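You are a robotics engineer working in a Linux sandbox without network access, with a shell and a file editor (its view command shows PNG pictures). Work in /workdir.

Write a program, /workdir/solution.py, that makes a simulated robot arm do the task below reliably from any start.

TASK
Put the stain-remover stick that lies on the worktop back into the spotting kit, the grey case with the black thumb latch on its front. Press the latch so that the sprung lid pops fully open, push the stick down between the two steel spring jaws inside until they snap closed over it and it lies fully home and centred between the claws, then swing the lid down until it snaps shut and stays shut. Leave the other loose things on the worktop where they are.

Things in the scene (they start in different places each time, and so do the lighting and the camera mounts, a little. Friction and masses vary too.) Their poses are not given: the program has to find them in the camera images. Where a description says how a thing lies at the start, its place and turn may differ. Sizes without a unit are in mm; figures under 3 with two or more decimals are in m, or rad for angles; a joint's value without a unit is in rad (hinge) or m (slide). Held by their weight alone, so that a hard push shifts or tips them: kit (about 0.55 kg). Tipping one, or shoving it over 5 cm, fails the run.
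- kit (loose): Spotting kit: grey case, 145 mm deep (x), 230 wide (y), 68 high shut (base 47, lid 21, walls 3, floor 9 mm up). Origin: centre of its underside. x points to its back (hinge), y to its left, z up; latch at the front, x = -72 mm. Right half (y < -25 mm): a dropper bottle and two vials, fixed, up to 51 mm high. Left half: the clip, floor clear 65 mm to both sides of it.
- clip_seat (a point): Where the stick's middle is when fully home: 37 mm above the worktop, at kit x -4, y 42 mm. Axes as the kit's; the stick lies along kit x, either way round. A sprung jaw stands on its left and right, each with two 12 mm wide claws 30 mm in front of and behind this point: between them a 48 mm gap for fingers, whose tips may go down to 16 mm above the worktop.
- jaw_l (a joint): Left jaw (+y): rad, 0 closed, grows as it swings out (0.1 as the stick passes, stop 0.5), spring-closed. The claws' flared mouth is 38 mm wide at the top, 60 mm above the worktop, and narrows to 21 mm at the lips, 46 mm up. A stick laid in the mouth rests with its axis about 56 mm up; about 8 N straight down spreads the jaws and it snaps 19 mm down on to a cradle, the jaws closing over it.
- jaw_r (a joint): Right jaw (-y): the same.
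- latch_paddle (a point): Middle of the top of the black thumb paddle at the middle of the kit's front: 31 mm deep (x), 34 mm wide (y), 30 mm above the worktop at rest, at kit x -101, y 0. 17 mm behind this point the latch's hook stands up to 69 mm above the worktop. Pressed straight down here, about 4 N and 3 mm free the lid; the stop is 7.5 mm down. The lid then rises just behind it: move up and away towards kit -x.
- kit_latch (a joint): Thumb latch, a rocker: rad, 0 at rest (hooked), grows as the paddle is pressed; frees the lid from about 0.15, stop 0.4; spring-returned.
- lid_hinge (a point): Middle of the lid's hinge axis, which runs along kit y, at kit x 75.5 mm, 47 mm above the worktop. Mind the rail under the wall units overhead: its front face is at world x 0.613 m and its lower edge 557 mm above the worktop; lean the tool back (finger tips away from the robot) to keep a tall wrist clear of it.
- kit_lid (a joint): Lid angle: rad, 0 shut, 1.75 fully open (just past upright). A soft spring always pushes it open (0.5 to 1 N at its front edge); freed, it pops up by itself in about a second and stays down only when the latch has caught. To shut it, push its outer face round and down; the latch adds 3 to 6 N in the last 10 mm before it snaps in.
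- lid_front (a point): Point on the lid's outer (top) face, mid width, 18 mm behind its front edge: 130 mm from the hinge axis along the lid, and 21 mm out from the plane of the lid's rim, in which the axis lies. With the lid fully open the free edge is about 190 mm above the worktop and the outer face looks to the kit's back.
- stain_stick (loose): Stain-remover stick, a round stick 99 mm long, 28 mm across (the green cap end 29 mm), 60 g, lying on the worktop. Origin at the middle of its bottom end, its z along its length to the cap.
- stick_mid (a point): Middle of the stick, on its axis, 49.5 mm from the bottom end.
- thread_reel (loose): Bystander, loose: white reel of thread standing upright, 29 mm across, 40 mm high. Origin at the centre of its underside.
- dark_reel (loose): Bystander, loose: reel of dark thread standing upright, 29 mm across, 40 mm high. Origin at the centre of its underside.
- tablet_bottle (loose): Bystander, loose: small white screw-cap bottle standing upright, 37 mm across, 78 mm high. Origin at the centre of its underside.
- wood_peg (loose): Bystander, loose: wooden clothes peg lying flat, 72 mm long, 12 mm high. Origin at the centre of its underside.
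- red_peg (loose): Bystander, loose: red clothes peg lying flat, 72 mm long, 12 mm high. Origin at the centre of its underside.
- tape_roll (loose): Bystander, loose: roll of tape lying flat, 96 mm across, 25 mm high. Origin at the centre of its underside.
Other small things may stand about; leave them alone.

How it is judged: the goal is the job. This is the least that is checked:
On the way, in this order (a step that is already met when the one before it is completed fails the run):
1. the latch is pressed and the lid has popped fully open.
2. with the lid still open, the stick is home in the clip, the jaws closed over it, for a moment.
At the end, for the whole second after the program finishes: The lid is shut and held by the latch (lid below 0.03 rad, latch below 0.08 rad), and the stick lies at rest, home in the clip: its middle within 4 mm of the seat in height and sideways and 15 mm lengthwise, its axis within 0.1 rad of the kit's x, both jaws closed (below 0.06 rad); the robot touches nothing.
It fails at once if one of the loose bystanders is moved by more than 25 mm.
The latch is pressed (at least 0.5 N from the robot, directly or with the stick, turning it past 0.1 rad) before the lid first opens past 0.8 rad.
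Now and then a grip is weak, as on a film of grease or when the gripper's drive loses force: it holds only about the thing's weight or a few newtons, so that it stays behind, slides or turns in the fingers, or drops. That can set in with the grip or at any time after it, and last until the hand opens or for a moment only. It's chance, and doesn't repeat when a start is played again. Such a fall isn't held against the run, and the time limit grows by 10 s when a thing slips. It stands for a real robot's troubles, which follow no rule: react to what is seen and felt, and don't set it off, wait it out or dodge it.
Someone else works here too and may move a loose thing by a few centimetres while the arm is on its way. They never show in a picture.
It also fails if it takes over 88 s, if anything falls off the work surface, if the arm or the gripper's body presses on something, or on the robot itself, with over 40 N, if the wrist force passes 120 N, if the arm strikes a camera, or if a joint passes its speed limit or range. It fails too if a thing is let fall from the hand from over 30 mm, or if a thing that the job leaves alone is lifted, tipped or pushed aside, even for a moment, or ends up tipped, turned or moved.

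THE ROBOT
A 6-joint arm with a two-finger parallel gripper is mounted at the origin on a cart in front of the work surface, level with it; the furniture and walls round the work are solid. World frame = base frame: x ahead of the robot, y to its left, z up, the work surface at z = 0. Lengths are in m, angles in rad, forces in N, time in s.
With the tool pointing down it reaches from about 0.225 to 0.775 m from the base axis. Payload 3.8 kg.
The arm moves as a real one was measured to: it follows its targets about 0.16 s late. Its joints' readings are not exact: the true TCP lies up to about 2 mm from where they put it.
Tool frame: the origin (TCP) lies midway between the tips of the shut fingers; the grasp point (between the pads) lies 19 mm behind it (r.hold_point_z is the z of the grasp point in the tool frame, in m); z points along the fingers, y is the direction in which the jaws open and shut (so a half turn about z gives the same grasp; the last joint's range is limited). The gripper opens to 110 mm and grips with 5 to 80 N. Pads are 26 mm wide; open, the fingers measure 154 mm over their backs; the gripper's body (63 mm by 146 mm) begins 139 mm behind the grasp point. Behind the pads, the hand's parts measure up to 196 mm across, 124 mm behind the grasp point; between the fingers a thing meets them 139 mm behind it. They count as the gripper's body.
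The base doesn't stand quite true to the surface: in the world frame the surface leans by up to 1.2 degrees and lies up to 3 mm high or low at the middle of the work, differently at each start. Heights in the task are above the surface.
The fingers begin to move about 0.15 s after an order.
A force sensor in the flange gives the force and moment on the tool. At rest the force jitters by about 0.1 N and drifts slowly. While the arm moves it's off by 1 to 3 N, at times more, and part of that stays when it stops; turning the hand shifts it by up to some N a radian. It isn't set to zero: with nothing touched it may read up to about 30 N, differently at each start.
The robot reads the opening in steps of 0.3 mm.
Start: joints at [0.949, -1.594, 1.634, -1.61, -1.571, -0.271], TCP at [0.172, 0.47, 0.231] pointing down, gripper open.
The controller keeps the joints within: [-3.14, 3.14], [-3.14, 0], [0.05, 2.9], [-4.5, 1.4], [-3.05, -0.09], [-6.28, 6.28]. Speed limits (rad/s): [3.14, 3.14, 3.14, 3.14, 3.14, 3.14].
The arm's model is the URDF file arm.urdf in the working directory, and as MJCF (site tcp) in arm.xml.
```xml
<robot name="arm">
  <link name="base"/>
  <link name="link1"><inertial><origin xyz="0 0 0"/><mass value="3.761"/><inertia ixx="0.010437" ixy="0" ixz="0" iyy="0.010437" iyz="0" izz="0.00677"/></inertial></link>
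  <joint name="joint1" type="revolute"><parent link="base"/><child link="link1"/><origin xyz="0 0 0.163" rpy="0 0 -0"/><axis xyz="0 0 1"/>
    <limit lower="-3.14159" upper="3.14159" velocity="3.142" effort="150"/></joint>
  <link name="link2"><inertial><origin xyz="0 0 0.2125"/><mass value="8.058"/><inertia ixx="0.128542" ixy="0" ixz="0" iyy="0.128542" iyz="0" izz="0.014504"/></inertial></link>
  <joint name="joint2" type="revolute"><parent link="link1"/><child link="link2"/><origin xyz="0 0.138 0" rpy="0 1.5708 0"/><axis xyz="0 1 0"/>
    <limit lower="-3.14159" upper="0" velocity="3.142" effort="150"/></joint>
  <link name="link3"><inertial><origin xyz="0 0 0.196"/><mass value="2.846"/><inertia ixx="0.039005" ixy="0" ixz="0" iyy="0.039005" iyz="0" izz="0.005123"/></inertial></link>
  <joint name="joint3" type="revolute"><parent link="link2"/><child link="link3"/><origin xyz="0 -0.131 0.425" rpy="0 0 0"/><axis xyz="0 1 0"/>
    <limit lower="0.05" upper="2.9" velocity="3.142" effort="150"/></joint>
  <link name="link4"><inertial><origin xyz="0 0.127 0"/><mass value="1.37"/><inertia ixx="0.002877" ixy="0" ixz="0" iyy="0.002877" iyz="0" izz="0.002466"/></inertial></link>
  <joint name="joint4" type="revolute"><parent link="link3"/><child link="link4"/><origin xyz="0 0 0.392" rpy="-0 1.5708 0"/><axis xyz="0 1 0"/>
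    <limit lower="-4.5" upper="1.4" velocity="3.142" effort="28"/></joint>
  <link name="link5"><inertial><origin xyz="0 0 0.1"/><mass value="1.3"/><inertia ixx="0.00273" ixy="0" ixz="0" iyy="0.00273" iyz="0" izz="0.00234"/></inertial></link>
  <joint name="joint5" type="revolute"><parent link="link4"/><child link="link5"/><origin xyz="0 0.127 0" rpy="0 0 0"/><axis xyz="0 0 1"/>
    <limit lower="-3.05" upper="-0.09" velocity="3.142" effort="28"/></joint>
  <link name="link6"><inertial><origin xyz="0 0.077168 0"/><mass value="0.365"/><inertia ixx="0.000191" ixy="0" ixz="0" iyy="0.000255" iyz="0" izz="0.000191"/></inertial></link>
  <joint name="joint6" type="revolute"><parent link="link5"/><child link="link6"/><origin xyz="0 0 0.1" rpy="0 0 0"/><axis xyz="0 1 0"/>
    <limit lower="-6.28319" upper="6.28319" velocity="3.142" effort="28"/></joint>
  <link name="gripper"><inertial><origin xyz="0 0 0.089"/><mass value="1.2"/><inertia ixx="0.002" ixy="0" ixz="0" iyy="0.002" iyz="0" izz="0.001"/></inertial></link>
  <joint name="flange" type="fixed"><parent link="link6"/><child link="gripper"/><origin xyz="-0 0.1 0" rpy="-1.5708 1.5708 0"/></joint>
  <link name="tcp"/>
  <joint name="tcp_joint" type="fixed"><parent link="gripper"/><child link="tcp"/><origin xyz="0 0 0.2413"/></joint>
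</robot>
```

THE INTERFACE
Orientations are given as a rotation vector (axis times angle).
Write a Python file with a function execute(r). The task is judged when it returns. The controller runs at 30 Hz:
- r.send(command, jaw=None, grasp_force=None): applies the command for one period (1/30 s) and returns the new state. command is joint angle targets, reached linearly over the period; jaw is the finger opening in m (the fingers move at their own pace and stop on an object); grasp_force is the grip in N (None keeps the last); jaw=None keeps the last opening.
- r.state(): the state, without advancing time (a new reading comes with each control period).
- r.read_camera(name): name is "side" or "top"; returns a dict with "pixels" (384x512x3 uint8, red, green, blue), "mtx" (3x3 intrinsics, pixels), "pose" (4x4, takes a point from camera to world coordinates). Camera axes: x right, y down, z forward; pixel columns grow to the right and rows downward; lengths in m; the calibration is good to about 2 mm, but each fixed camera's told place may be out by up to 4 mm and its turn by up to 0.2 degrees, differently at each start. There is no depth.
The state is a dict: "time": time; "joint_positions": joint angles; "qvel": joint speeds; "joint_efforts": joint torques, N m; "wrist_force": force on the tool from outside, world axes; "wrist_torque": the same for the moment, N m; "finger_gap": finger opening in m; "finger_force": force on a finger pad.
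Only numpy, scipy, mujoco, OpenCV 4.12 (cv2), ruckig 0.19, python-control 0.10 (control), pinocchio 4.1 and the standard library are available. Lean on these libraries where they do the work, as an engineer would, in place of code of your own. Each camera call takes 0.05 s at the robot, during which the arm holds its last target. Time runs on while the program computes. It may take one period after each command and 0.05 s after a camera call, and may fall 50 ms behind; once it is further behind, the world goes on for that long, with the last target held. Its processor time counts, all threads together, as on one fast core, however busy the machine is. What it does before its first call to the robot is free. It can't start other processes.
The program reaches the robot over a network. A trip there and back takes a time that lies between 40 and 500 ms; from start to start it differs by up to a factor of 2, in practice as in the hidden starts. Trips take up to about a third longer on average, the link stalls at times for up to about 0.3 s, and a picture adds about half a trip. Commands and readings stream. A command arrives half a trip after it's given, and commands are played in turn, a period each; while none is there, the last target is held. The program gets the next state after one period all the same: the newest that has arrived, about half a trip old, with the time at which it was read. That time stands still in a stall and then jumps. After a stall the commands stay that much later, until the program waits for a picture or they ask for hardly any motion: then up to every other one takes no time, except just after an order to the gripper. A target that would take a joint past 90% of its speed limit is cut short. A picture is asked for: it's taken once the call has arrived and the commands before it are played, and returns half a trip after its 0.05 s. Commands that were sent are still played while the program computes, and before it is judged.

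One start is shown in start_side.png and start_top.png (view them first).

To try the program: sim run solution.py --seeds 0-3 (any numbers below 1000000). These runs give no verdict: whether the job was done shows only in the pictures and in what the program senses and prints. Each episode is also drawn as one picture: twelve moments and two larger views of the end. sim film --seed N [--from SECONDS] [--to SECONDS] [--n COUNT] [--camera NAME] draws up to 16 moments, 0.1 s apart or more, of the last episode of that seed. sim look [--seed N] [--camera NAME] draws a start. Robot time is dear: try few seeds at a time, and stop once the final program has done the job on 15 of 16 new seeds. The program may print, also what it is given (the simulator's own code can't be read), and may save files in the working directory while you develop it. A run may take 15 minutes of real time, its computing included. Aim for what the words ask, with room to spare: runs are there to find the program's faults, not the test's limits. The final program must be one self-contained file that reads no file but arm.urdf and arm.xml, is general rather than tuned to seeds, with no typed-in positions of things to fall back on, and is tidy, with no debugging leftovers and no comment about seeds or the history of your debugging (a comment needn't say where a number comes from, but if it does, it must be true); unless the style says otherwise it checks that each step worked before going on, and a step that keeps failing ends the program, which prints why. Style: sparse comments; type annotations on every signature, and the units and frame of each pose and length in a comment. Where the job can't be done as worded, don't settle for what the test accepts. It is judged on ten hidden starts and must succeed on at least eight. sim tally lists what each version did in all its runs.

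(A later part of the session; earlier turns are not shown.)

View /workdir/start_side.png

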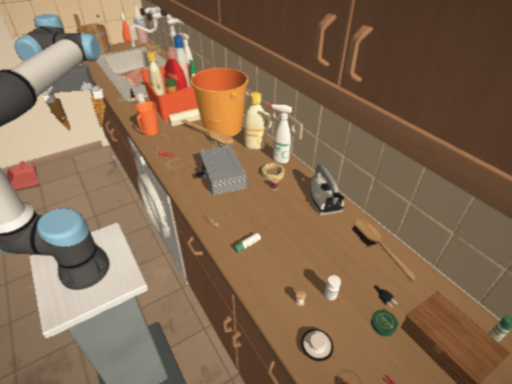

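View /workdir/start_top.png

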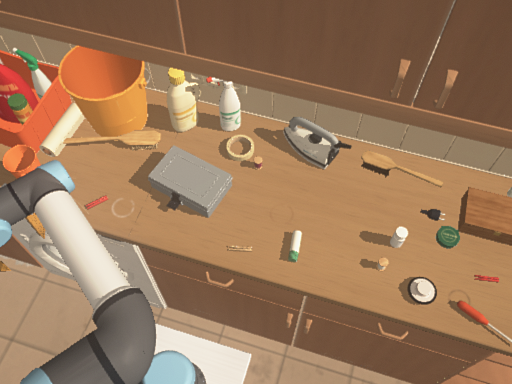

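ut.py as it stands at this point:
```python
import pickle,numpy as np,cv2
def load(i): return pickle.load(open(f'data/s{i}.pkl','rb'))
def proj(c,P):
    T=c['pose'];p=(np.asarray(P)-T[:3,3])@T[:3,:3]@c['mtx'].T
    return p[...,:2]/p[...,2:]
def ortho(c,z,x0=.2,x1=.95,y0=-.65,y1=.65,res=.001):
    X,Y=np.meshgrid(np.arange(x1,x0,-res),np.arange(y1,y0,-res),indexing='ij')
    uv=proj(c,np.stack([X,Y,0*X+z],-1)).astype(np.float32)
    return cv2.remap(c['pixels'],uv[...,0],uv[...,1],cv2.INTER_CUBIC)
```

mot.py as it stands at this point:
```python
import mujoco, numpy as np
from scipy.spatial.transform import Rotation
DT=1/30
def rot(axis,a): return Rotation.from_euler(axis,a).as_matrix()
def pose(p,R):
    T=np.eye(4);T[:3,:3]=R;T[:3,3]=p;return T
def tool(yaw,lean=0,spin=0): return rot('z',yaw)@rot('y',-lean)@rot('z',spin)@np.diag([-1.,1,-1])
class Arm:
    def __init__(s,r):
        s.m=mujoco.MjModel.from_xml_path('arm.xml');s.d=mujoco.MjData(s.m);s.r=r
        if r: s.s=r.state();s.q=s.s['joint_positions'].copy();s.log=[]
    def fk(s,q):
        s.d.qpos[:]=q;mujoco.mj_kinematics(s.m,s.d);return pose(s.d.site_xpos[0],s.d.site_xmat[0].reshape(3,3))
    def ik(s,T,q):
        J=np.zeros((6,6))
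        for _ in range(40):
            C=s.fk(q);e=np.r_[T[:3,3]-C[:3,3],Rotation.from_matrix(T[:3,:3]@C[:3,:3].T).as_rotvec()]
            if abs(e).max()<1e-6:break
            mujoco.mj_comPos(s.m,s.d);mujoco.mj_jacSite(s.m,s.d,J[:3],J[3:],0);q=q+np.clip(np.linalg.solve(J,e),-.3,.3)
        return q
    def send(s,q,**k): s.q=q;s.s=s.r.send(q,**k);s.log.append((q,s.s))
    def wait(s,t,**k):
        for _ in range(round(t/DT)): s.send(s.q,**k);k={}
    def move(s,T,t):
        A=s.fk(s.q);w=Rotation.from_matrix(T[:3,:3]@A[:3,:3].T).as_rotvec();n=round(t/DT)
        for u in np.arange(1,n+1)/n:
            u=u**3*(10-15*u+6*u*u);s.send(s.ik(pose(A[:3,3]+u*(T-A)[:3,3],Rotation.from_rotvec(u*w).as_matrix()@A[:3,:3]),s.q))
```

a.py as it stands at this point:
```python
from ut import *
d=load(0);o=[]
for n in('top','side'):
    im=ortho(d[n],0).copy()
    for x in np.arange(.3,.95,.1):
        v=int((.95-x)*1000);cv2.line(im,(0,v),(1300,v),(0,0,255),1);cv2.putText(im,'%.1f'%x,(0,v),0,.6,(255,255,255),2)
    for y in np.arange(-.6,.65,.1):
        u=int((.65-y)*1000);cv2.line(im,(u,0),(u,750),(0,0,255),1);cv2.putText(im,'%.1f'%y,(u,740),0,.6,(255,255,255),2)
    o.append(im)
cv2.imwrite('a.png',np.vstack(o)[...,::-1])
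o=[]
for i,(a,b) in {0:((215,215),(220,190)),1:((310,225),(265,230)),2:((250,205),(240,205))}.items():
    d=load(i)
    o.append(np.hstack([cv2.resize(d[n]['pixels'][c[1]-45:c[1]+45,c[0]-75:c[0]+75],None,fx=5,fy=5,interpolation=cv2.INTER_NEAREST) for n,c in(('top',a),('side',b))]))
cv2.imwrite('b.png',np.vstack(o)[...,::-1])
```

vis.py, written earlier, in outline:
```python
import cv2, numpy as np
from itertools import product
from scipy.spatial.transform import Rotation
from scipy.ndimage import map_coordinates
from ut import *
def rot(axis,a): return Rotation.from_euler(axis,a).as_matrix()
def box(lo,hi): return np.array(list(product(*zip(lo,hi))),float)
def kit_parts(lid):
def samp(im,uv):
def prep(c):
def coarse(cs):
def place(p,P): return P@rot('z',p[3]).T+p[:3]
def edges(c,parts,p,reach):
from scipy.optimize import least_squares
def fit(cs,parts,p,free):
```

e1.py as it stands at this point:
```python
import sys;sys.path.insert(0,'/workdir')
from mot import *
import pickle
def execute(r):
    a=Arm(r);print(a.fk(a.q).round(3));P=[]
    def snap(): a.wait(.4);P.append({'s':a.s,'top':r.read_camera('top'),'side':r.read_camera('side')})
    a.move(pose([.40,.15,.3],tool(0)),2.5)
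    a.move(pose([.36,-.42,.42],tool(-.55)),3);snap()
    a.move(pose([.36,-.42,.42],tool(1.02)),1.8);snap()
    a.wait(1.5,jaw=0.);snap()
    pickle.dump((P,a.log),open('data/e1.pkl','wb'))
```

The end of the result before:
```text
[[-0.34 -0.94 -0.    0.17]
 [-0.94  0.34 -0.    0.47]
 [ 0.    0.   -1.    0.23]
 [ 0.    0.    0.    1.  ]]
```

```bash
cd /workdir; sim run e1.py --seeds 3; sim film --seed 3 --camera x; cat > a.py <<'E'
from ut import *; from mot import *
import matplotlib.pyplot as plt
P,L=pickle.load(open('data/e1.pkl','rb'));a=Arm(None);o=[]
for d in P:
    T=a.fk(d['s']['joint_positions']);c=d['side'];print(d['s']['finger_gap'])
    U,V=np.meshgrid(np.arange(-.125,.125,.0005),np.arange(-.42,.03,.0005))
    ax=0 if d is P[0] else 1
    uv=proj(c,T[:3,3]+U[...,None]*T[:3,ax]+V[...,None]*T[:3,2]).astype(np.float32)
    im=cv2.remap(c['pixels'],uv[...,0],uv[...,1],cv2.INTER_CUBIC);im[::40,::2]=(0,0,255);im[::2,10::40]=(0,0,255);o.append(im)
cv2.imwrite('a.png',np.hstack(o)[...,::-1])
f,x=plt.subplots(2,figsize=(14,8));t=[s['time'] for q,s in L];F=np.array([s['wrist_force'] for q,s in L]);x[0].plot(t,F-F[0]);x[1].plot(t,[s['finger_gap'] for q,s in L]);plt.savefig('b.png')
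E
python a.py; ls pics
```

View /workdir/a.png

View /workdir/b.png

```text
seed 3: ran (12.04 s)
  peaks (forces smoothed over 0.04 s; joint_speed as a share of its limit): {'wrist_N': 0.59, 'joint_speed': 0.51}
  printed:
    [[-0.344 -0.939 -0.     0.172]
     [-0.939  0.344  0.     0.47 ]
     [-0.     0.    -1.     0.231]
     [ 0.     0.     0.     1.   ]]
seed 3 drawn, picture: /workdir/pics/film_21_3.png
1 run
0.11046600000000001
0.11046600000000001
0.000306
film_21_3.png
look_1.png
refused: cameras: side, top
```

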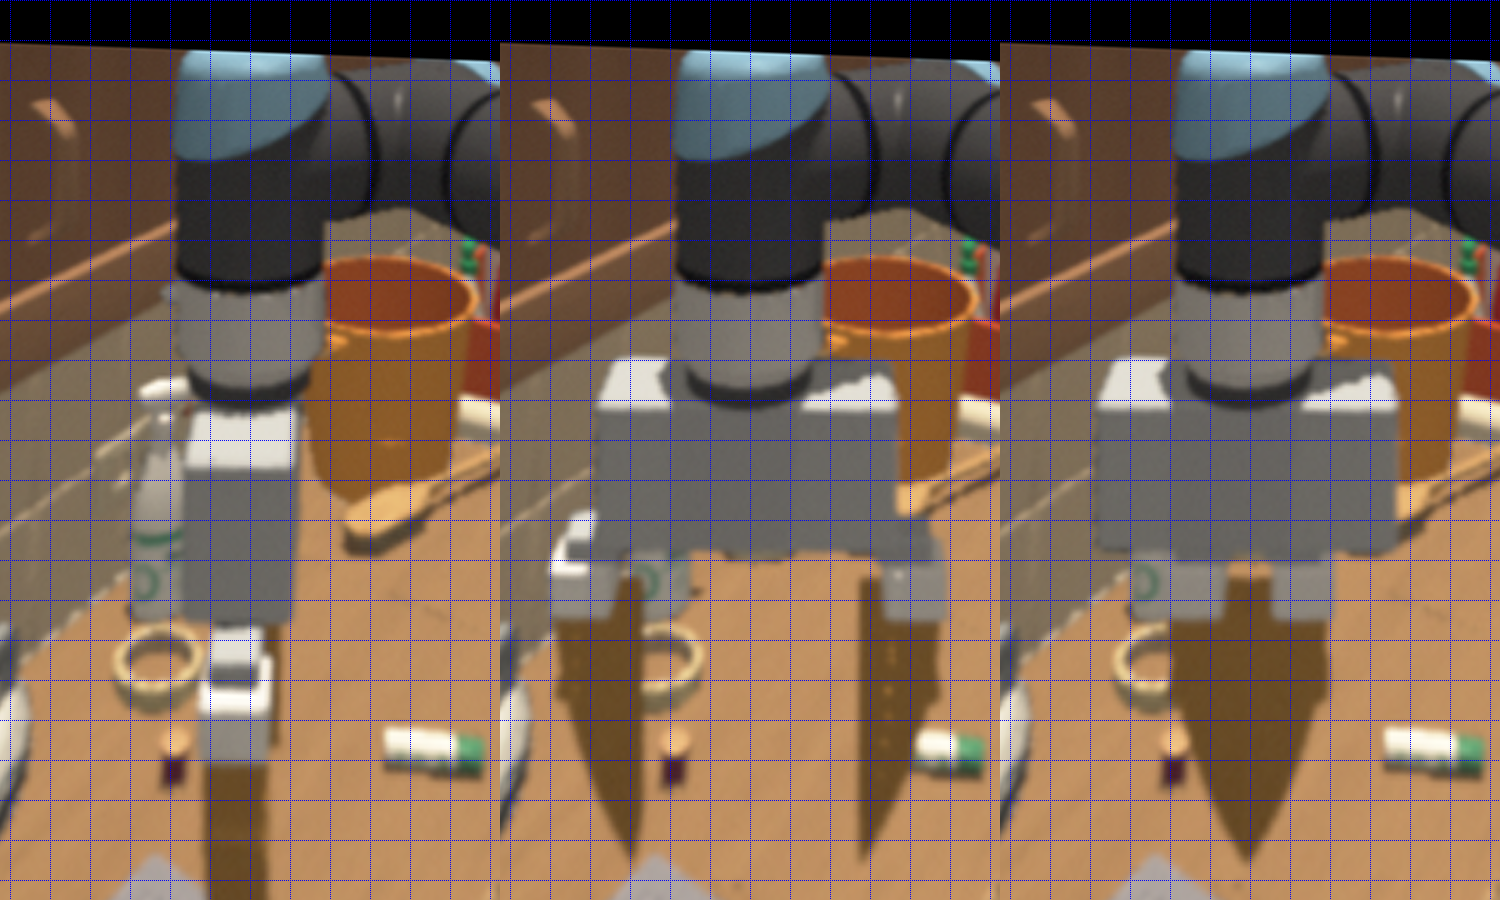

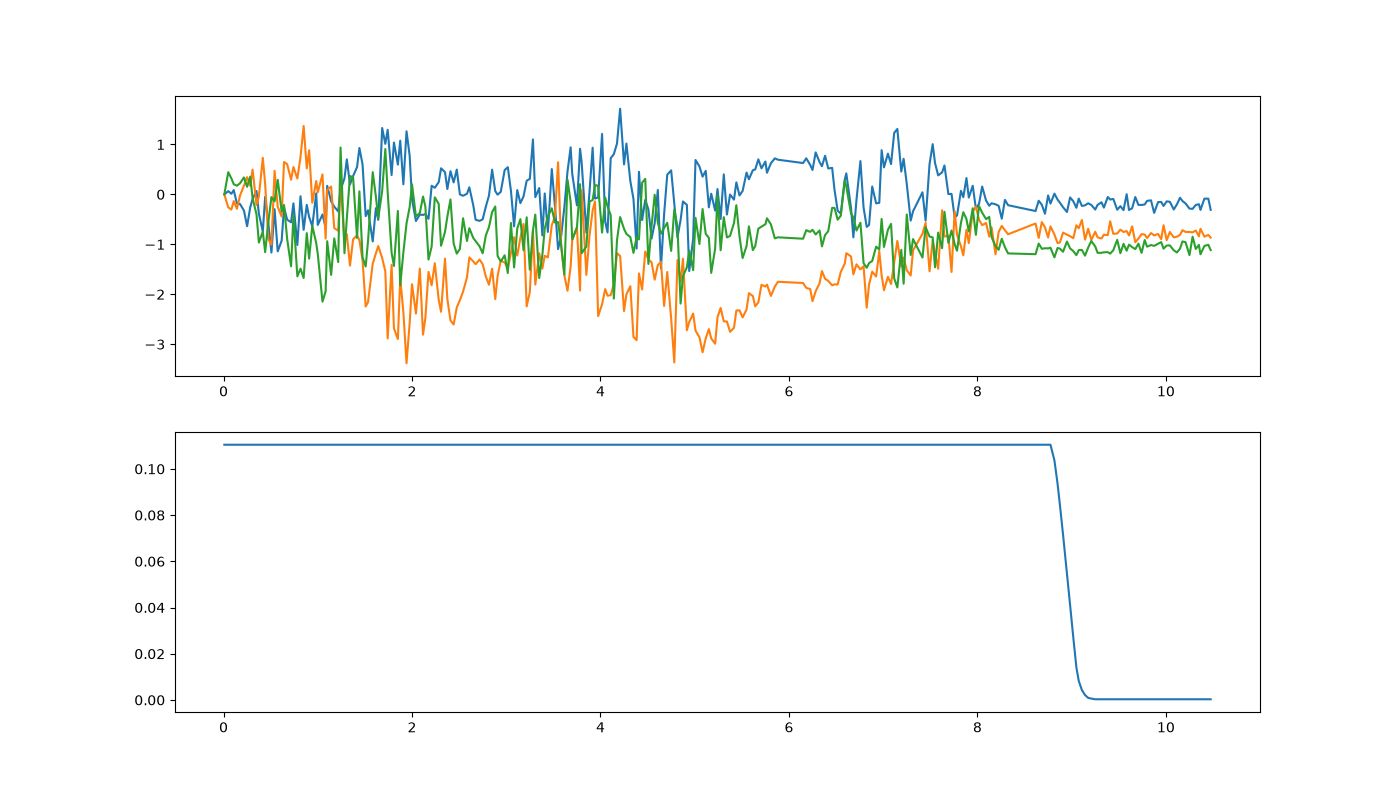

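```bash
cd /workdir; sed -i 's/n\*1.5$/n*.2/' vis.py; cat > e2.py <<'E'
import sys;sys.path.insert(0,'/workdir')
from mot import *
from vis import *
import pickle
def stick(cs,z):
    g=np.array(list(product(np.arange(.38,.76,.003),np.arange(-.5,.5,.003),[z])))
    M=[]
    for c in cs:
        p=c['pixels'].astype(np.float32);G=cv2.GaussianBlur((p[...,1]-p[...,0]>10).astype(np.float32),(0,0),2);W=cv2.GaussianBlur(((p.min(2)>170)&(c['sat']<.1)).astype(np.float32),(0,0),2)
        g=g[samp(G,proj(c,g))>.3];M.append((G,W))
    best=(-1,)
    for y in np.arange(-np.pi,np.pi,.02):
        u=np.array([np.cos(y),np.sin(y),0]);s=0
        for c,(G,W) in zip(cs,M):
            s=s+samp(G,proj(c,g))+samp(W,proj(c,g[:,None]-np.linspace(.025,.075,5)[:,None]*u)).mean(1)
        if s.max()>best[0]:best=(s.max(),g[s.argmax()]-.035*u,y)
    return best
def execute(r):
    a=Arm(r);P=[];marks={}
    def snap():
        a.wait(.3);P.append({'s':a.s,'top':r.read_camera('top'),'side':r.read_camera('side')});return [prep(P[-1][n]) for n in('top','side')]
    def down(name,dist,v,F):
        a.wait(.4);f0=np.mean([s['wrist_force'] for q,s in a.log[-4:]],0);T=a.fk(a.q);marks[name]=[len(a.log)]
        for _ in range(int(dist/v/DT)):
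            T[2,3]-=v*DT;a.send(a.ik(T,a.q))
            if a.s['wrist_force'][2]-f0[2]>F:break
        C=a.fk(a.s['joint_positions']);a.move(C,.1);a.wait(.4);marks[name].append(len(a.log));return C
    cs=snap();p=fit(cs,kit_parts(0),coarse(cs)[1],[0,1,3])[0];print(p,fit(cs,kit_parts(0),p,[0,1,2,3])[0])
    K=lambda *v:place(p,np.array(v));R=tool(p[3],.55,np.pi/2)
    a.wait(.1,jaw=0.,grasp_force=30)
    a.move(pose(K(-.125,0,.12),R),3);a.move(pose(K(-.105,0,.045),R),1);snap()
    C=down('latch',.035,.008,6.5);print(C[:3,3])
    a.move(pose(K(-.14,0,.09),R),.8);a.wait(.8);cs=snap()
    z=C[2,3]-.021;p[2]=z
    p=fit(cs,kit_parts(1.75),p,[0,1,3])[0];print(p)
    sc,m,y=stick(cs,.014+z*0);y=(y-p[3]+np.pi/2)%np.pi-np.pi/2+p[3];print(sc,m,y)
    a.wait(.1,jaw=.058)
    a.move(pose([.40,m[1],.13],tool(y)),2.5);a.move(pose([*m[:2],.06],tool(y)),1.3);snap();a.move(pose([*m[:2],.014],tool(y)),1)
    C=down('table',.03,.008,3);print(C[:3,3]);C[2,3]+=.003;a.move(C,.3);a.wait(.8,jaw=0.,grasp_force=40);print(a.s)
    C[2,3]=.1;a.move(C,1);snap()
    a.move(pose(K(-.04,.042,.1),tool(p[3])),2);a.move(pose(K(-.004,.042,.072),tool(p[3])),1);snap()
    C=down('clip',.054,.01,18);print(C[:3,3]);snap();a.wait(.7,jaw=.05);a.move(pose(K(-.02,.042,.1),tool(p[3])),1);snap()
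    a.move(pose(K(-.16,.14,.16),tool(p[3])),1.5);snap()
    pickle.dump((P,a.log,marks,p),open('data/e2_%d.pkl'%(p[1]>0),'wb'))
E
sim run e2.py --seeds 3-4;  cat > a.py <<'E'
from ut import *; from mot import *
import matplotlib.pyplot as plt
a=Arm(None);f,x=plt.subplots(2,3,figsize=(16,9))
for k in(0,1):
    P,L,M,p=pickle.load(open(f'data/e2_{k}.pkl','rb'))
    for j,(n,(i0,i1)) in enumerate(M.items()):
        S=[s for q,s in L[i0:i1]];F=np.array([s['wrist_force'] for s in S]);x[k,j].plot([a.fk(s['joint_positions'])[2,3]*1e3 for s in S],F-F[0],'.-');x[k,j].set_title(n);x[k,j].grid()
    o=[]
    for i in(1,2,3,5,7,8):
        for n in('top','side'):
            c=P[i][n];u=proj(c,p[:3]+[0,0,.07]).astype(int)-[64,60];o.append(cv2.resize(c['pixels'][u[1]:u[1]+120,u[0]:u[0]+128],None,fx=3.6,fy=3.6,interpolation=cv2.INTER_CUBIC))
    cv2.imwrite(f'c{k}.png',np.vstack([np.hstack(o[i:i+4]) for i in(0,4,8)])[...,::-1])
plt.tight_layout();plt.savefig('b.png')
E
python a.py
```

View /workdir/b.png

View /workdir/c0.png

View /workdir/c1.png

```text
seed 3: ran (40.07 s, 0.23 s of it while the program computed)
  peaks (forces smoothed over 0.04 s; joint_speed as a share of its limit): {'wrist_N': 13.27, 'joint_speed': 0.8}; upsets: ['stain_stick was moved 25 mm at 2.5 s']
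  printed:
    [ 0.57951812 -0.2713226   0.          0.05094411] [ 0.58271195 -0.27044833 -0.00558493  0.05292741]
    [ 0.47516509 -0.27682632  0.01417363]
    [ 0.58258112 -0.26959924 -0.00682637  0.0501513 ]
    3.362793 [0.50271695 0.14756613 0.014     ] -0.3631853071795811
    [ 0.50284135  0.14759419 -0.00345435]
    {'time': 22.5, 'joint_positions': array([ 0.026904, -1.347768,  1.995936, -2.219304, -1.57074 ,  0.390036]), 'qvel': array([-3.62810578e-04, -2.85839101e-04,  4.71793415e-05,  5.55898973e-04,
           -4.57048469e-04,  1.91590183e-05]), 'joint_efforts': array([ 1.82848150e-01, -3.10328322e+01, -1.98775518e+01, -2.76876835e+00,
            8.29812233e-03,  1.84562297e-03]), 'wrist_force': array([ 5.86707246, -1.39200617,  0.41155965]), 'wrist_torque': array([-0.02616628, -0.06629823, -0.01644073]), 'finger_force': 2.3211531713604927, 'finger_gap': 0.027234}
    [ 0.57649212 -0.22785591  0.01361415]
seed 4: ran (34.27 s, 0.2 s of it while the program computed)
  peaks (forces smoothed over 0.04 s; joint_speed as a share of its limit): {'wrist_N': 25.59, 'joint_speed': 0.24}
  printed:
    [ 0.5573031   0.10575188  0.         -0.27031948] [ 0.55613965  0.10493668  0.00248471 -0.27088465]
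    [0.45688006 0.1336903  0.02312352]
    [ 0.55732494  0.10582557  0.00212352 -0.2731768 ]
    3.3025968 [ 0.61197016 -0.18442784  0.014     ] -0.24318530717958103
    [ 0.61204965 -0.18449004  0.00387876]
    {'time': 20.6, 'joint_positions': array([-0.503916, -1.117728,  1.644216, -2.097588, -1.57086 , -0.260724]), 'qvel': array([-4.69283257e-05,  1.87437927e-04, -5.81221988e-04, -2.74692316e-04,
           -1.07336061e-03,  6.17950850e-04]), 'joint_efforts': array([ 2.32197579e-01, -4.18217460e+01, -2.18131212e+01, -2.83460575e+00,
            2.68831217e-02, -5.34104366e-04]), 'wrist_force': array([-12.40025832,   3.33627146,  -4.25332026]), 'wrist_torque': array([0.06469322, 0.3981171 , 0.09193321]), 'finger_force': 39.57284504547715, 'finger_gap': 0.025092}
    [0.56533158 0.14746679 0.06509973]
seed 3 drawn, picture: /workdir/pics/film_23_3.png
seed 4 drawn, picture: /workdir/pics/film_23_4.png
2 run
```

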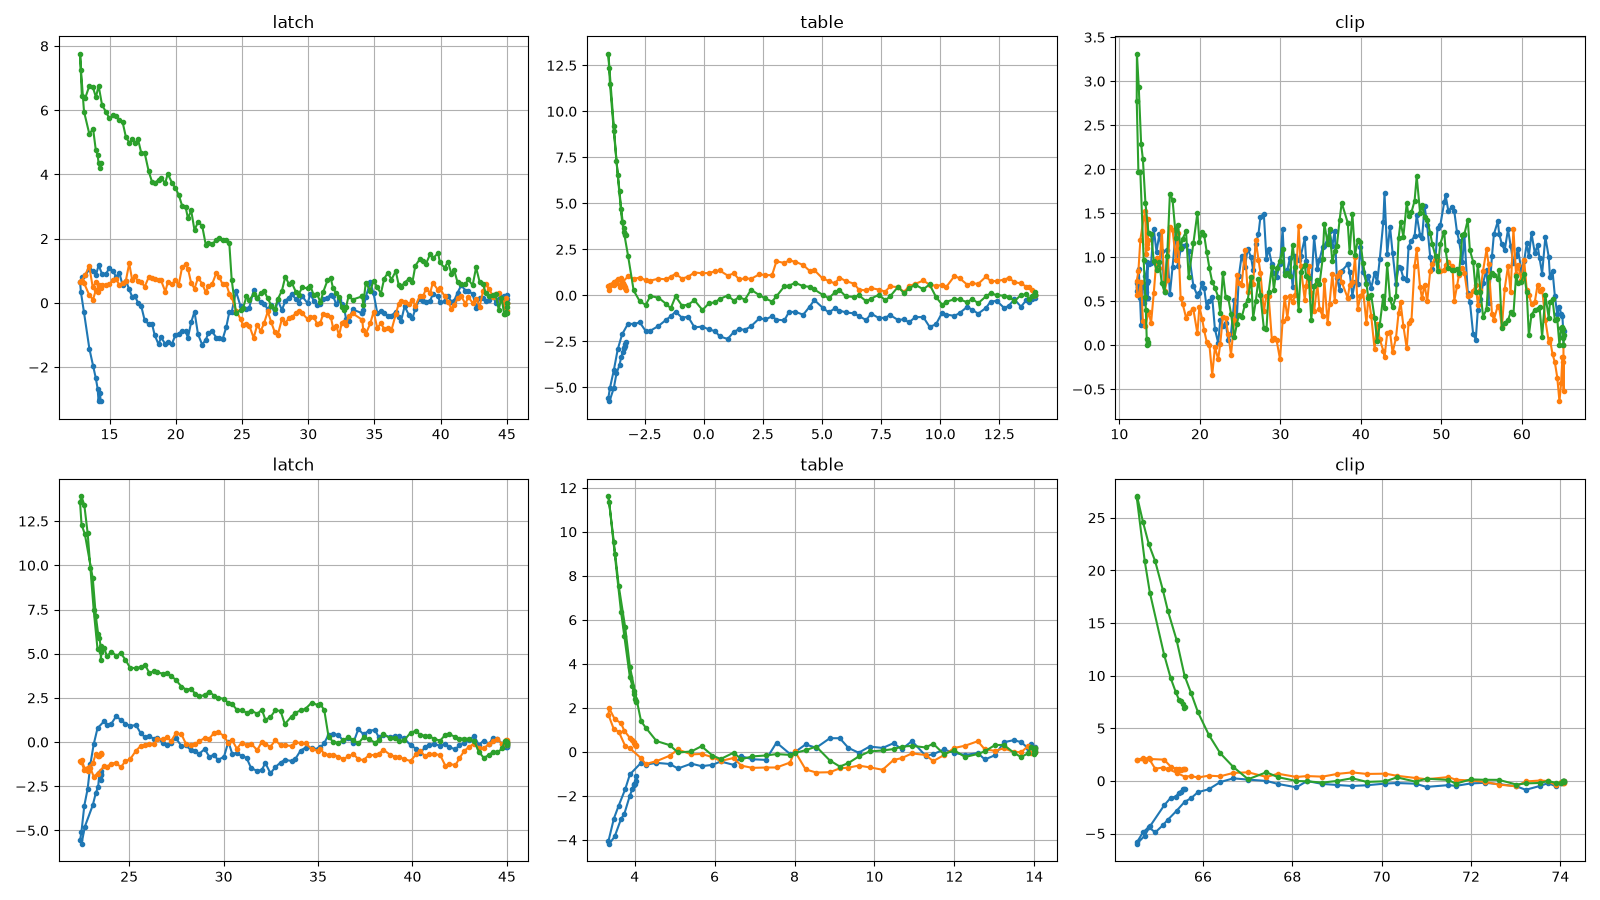

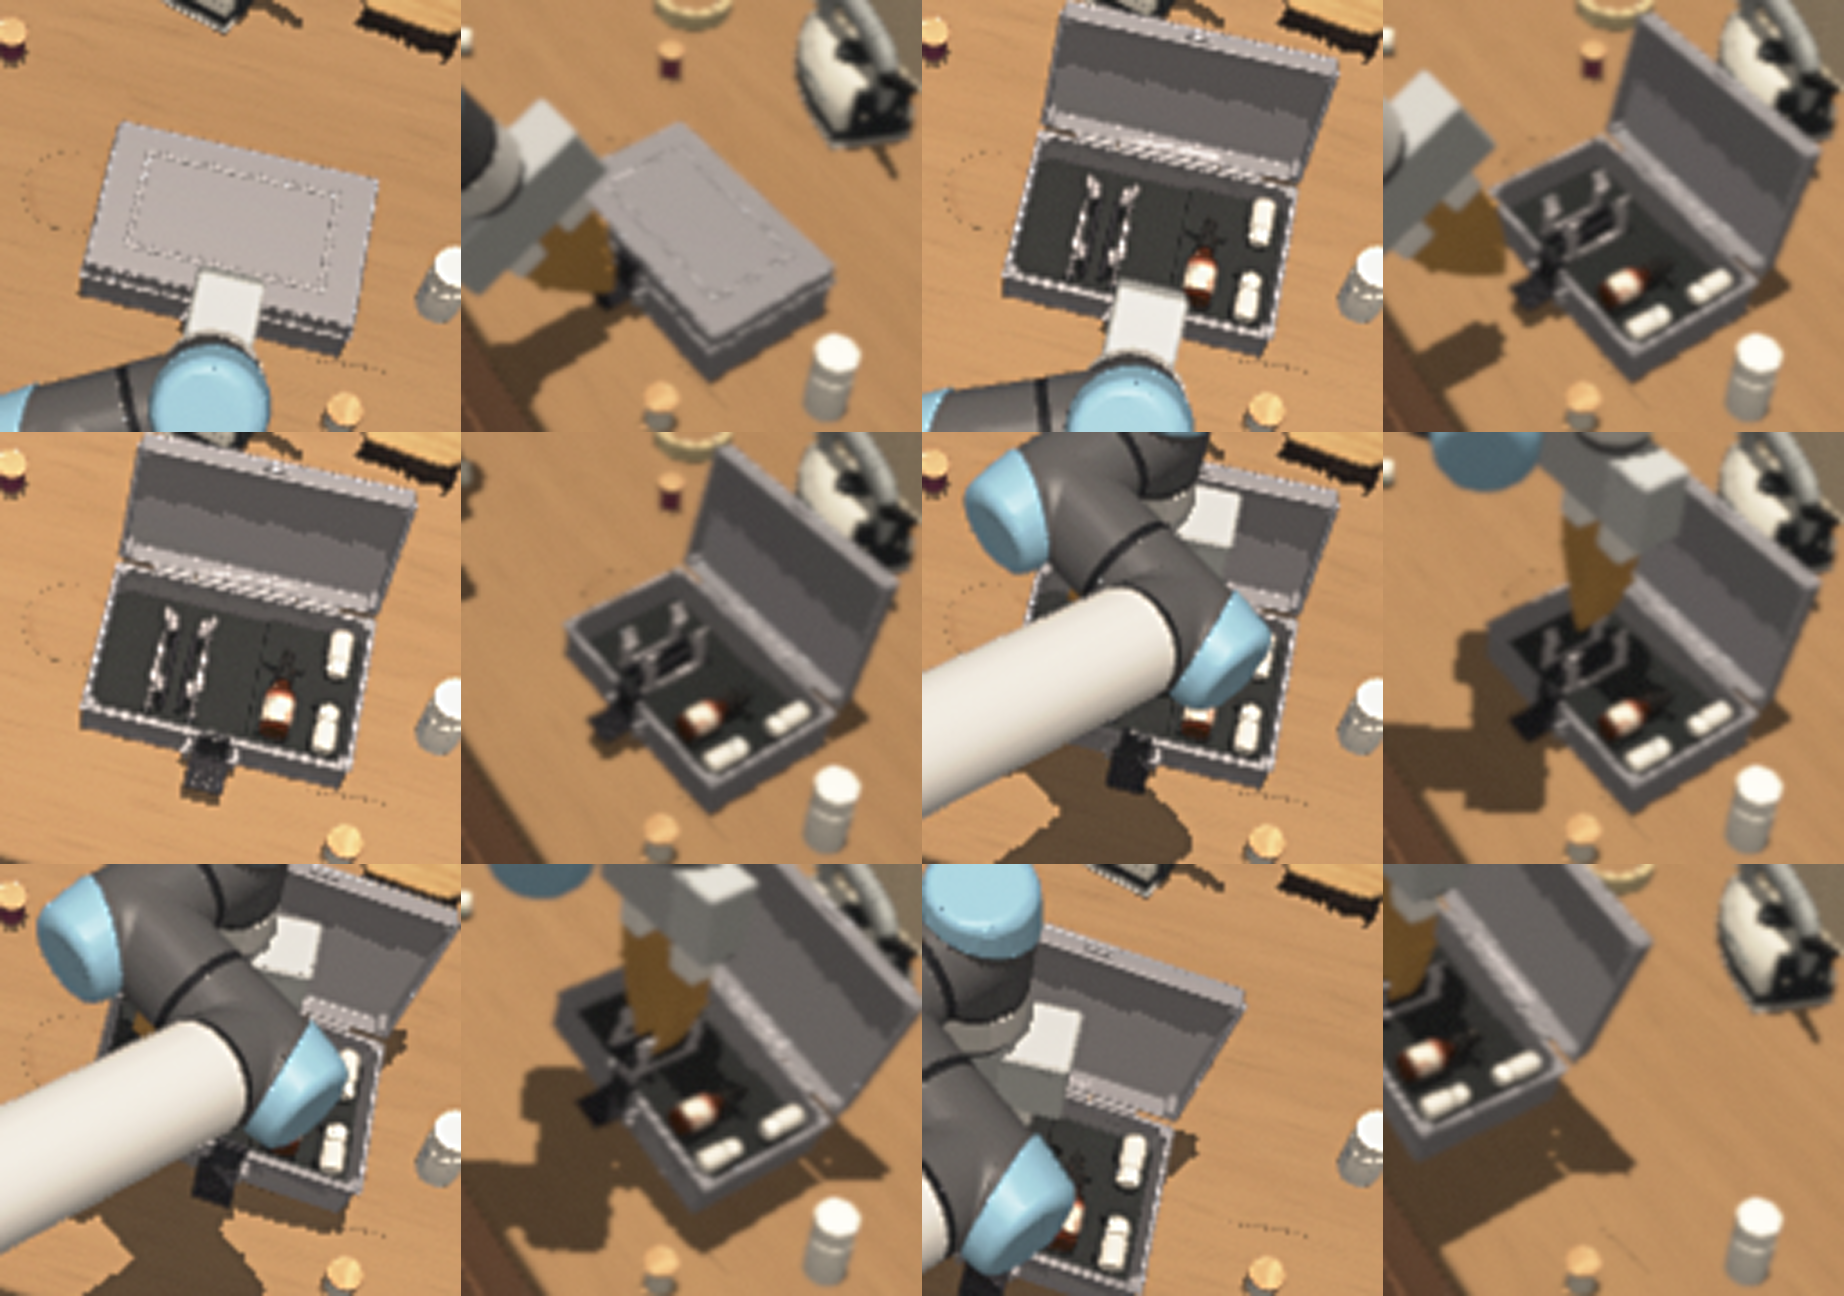

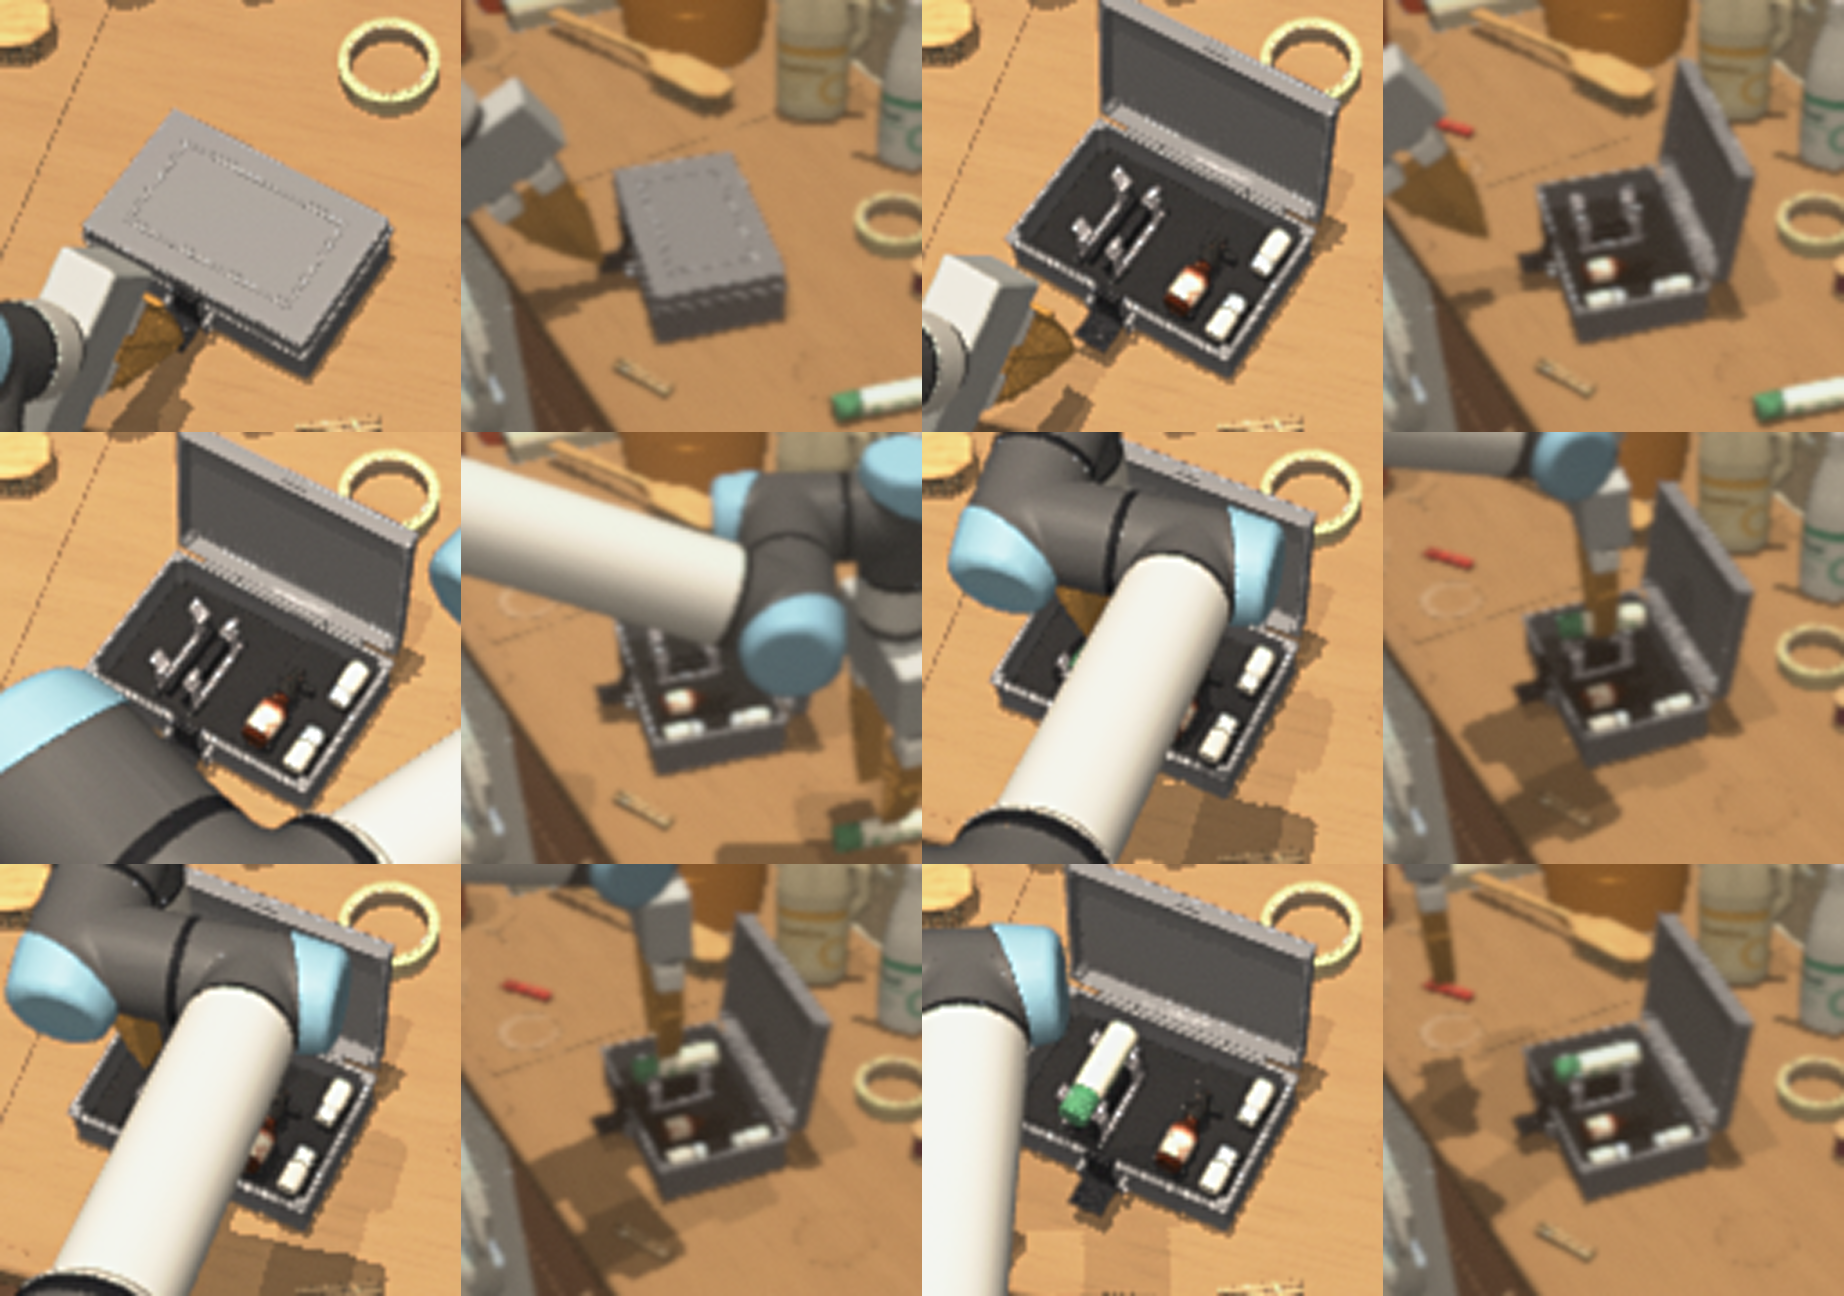

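```bash
cd /workdir; cat > a.py <<'E'
from vis import *; from mot import *
a=Arm(None)
P,L,M,p=pickle.load(open(f'data/e2_1.pkl','rb'))
for q,s in L[M['table'][1]::8]: print(round(s['time'],1),a.fk(s['joint_positions'])[:3,3].round(4),round(s['finger_gap'],4),round(s['finger_force'],1),s['wrist_force'].round(1),s['wrist_torque'].round(2))
o=[]
for i,n in((3,'side'),(4,'side'),(5,'side'),(6,'side'),(7,'side'),(8,'side'),(2,'side'),(2,'top'),(8,'top')):
    c=P[i][n];T=a.fk(P[i]['s']['joint_positions']);ctr=T[:3,3] if i in(3,4) else place(p,np.array([0,.042,.06]))
    u=proj(c,ctr).astype(int)-[25,22];im=cv2.resize(c['pixels'][u[1]:u[1]+44,u[0]:u[0]+50],None,fx=10,fy=10,interpolation=cv2.INTER_CUBIC)
    for col,Q in(((255,0,0),np.array([(x,y,0) for x in(-.013,.013) for y in(-.014,.014)])@T[:3,:3].T+T[:3,3]),((0,255,255),place(p,np.array([(x-.004,y+.042,.06) for x in(-.03,.03) for y in(-.019,.019)])))):
        for q in proj(c,Q): cv2.circle(im,tuple(((q-u+.5)*10).astype(int).tolist()),2,col,-1)
    o.append(im)
cv2.imwrite('a.png',np.vstack([np.hstack(o[i:i+3]) for i in(0,3,6)])[...,::-1])
E
python a.py
```

View /workdir/a.png

```text
19.5 [ 0.6121 -0.1845  0.004 ] 0.0581 1.2 [-13.3   3.1  -1.3] [0.16 0.72 0.05]
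19.8 [ 0.612  -0.1845  0.0046] 0.0581 0.0 [-12.9   2.9  -3.9] [0.06 0.43 0.09]
20.1 [ 0.6121 -0.1845  0.0067] 0.0511 0.0 [-12.5   3.   -4.1] [0.07 0.43 0.09]
20.3 [ 0.612  -0.1845  0.0069] 0.0251 39.6 [-12.4   3.3  -4.1] [0.06 0.4  0.1 ]
20.6 [ 0.612  -0.1845  0.0069] 0.0251 39.6 [-12.4   3.3  -4.3] [0.06 0.4  0.09]
20.9 [ 0.6119 -0.1844  0.0074] 0.0251 39.6 [-12.5   3.   -4.7] [0.06 0.42 0.09]
21.1 [ 0.6119 -0.1844  0.0245] 0.0251 39.6 [-13.2   3.   -4.9] [0.05 0.45 0.09]
21.4 [ 0.6122 -0.1846  0.0657] 0.0251 39.6 [-12.1   2.6  -4.6] [0.06 0.41 0.09]
21.7 [ 0.6122 -0.1846  0.0957] 0.0251 39.6 [-12.1   3.2  -3. ] [0.07 0.41 0.09]
22.2 [ 0.612  -0.1845  0.0999] 0.0251 39.6 [-12.2   3.   -4.2] [0.06 0.42 0.08]
22.5 [ 0.6118 -0.1837  0.0999] 0.0251 39.6 [-12.3   2.5  -4.3] [0.   0.42 0.08]
22.8 [ 0.6083 -0.1691  0.1   ] 0.0251 39.6 [-12.5   2.2  -3.3] [-0.08  0.38  0.09]
23.0 [ 0.5977 -0.1235  0.1003] 0.0251 39.6 [-11.9   2.4  -3.9] [-0.06  0.39  0.08]
23.3 [ 0.5805 -0.0501  0.1009] 0.0251 39.6 [-12.4   2.5  -4.3] [0.01 0.42 0.08]
23.6 [0.5606 0.0329 0.1014] 0.0251 39.6 [-11.9   2.5  -5.7] [0.1  0.42 0.08]
23.8 [0.5435 0.1033 0.1018] 0.0251 39.6 [-12.9   3.6  -3.9] [0.18 0.48 0.09]
24.1 [0.5332 0.1446 0.102 ] 0.0251 39.6 [-12.2   3.1  -4.6] [0.17 0.46 0.07]
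24.4 [0.5303 0.1563 0.1021] 0.0251 39.6 [-12.8   3.2  -4.6] [0.11 0.45 0.09]
24.6 [0.5328 0.1563 0.1   ] 0.0251 39.6 [-12.3   3.6  -4.4] [0.09 0.46 0.09]
24.9 [0.5465 0.1525 0.0889] 0.0251 39.6 [-13.1   2.4  -5. ] [0.06 0.45 0.08]
25.2 [0.5604 0.1485 0.0775] 0.0251 39.6 [-11.7   2.9  -4.8] [0.05 0.36 0.08]
25.4 [0.5645 0.1474 0.0742] 0.0251 39.6 [-12.9   2.3  -4.3] [0.05 0.42 0.08]
26.0 [0.5648 0.1473 0.0741] 0.0251 39.6 [-12.8   2.5  -4.1] [0.06 0.43 0.08]
26.3 [0.5648 0.1473 0.0741] 0.0251 39.6 [-12.6   2.6  -4.1] [0.06 0.43 0.08]
26.5 [0.5648 0.1473 0.073 ] 0.0251 39.6 [-13.1   2.3  -4.4] [0.06 0.44 0.08]
26.8 [0.5648 0.1473 0.0703] 0.0251 39.6 [-12.8   3.3  -3.8] [0.08 0.43 0.09]
27.1 [0.5648 0.1473 0.0677] 0.0251 39.6 [-12.9   3.5  -3.7] [0.08 0.42 0.09]
27.3 [0.565  0.1474 0.0656] 0.0251 39.6 [-14.6   3.2   5.9] [0.11 1.1  0.05]
27.6 [0.5659 0.1477 0.0645] 0.0251 39.7 [-18.6   4.8  22.8] [ 0.66  2.39 -0.1 ]
27.9 [0.5657 0.1477 0.0656] 0.0251 39.6 [-13.4   3.9   3.2] [0.5  0.71 0.05]
28.1 [0.5657 0.1477 0.0656] 0.0251 39.6 [-13.3   3.9   2.4] [0.49 0.66 0.06]
28.7 [0.5656 0.1477 0.0656] 0.0251 39.6 [-13.3   3.5   2.3] [0.48 0.66 0.05]
29.0 [0.5653 0.1475 0.0651] 0.0496 0.1 [-12.8   2.7  -3.5] [0.12 0.44 0.08]
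29.3 [0.5653 0.1475 0.0651] 0.0499 0.1 [-12.8   2.9  -3.6] [0.14 0.44 0.08]
29.5 [0.5651 0.1475 0.0653] 0.0499 0.1 [-12.8   2.8  -4.1] [0.13 0.44 0.08]
29.8 [0.5622 0.1483 0.0721] 0.0499 0.1 [-11.6   2.8  -5. ] [0.1  0.4  0.09]
30.1 [0.5551 0.1502 0.089 ] 0.0499 0.0 [-12.2   3.2  -4.1] [0.08 0.43 0.08]
30.3 [0.5503 0.1515 0.1004] 0.0499 0.0 [-12.4   3.6  -5.1] [0.07 0.45 0.09]
30.9 [0.5494 0.1517 0.1021] 0.0499 0.0 [-12.2   3.9  -5.1] [0.09 0.42 0.09]
31.1 [0.5489 0.1522 0.1023] 0.0499 0.0 [-11.7   3.2  -5.1] [0.03 0.39 0.08]
31.4 [0.5391 0.1642 0.1078] 0.0499 0.0 [-11.6   2.3  -4.7] [-0.02  0.35  0.08]
31.7 [0.5137 0.1956 0.122 ] 0.0499 0.0 [-12.1   2.6  -3.6] [0.02 0.37 0.08]
31.9 [0.4793 0.2377 0.1411] 0.0499 0.0 [-11.7   2.8  -4.5] [0.1  0.44 0.08]
32.2 [0.4523 0.2704 0.1561] 0.0499 0.0 [-12.8   3.1  -4. ] [0.15 0.5  0.08]
32.5 [0.442  0.2827 0.1617] 0.0499 0.0 [-12.5   2.9  -4.6] [0.1  0.46 0.08]
```

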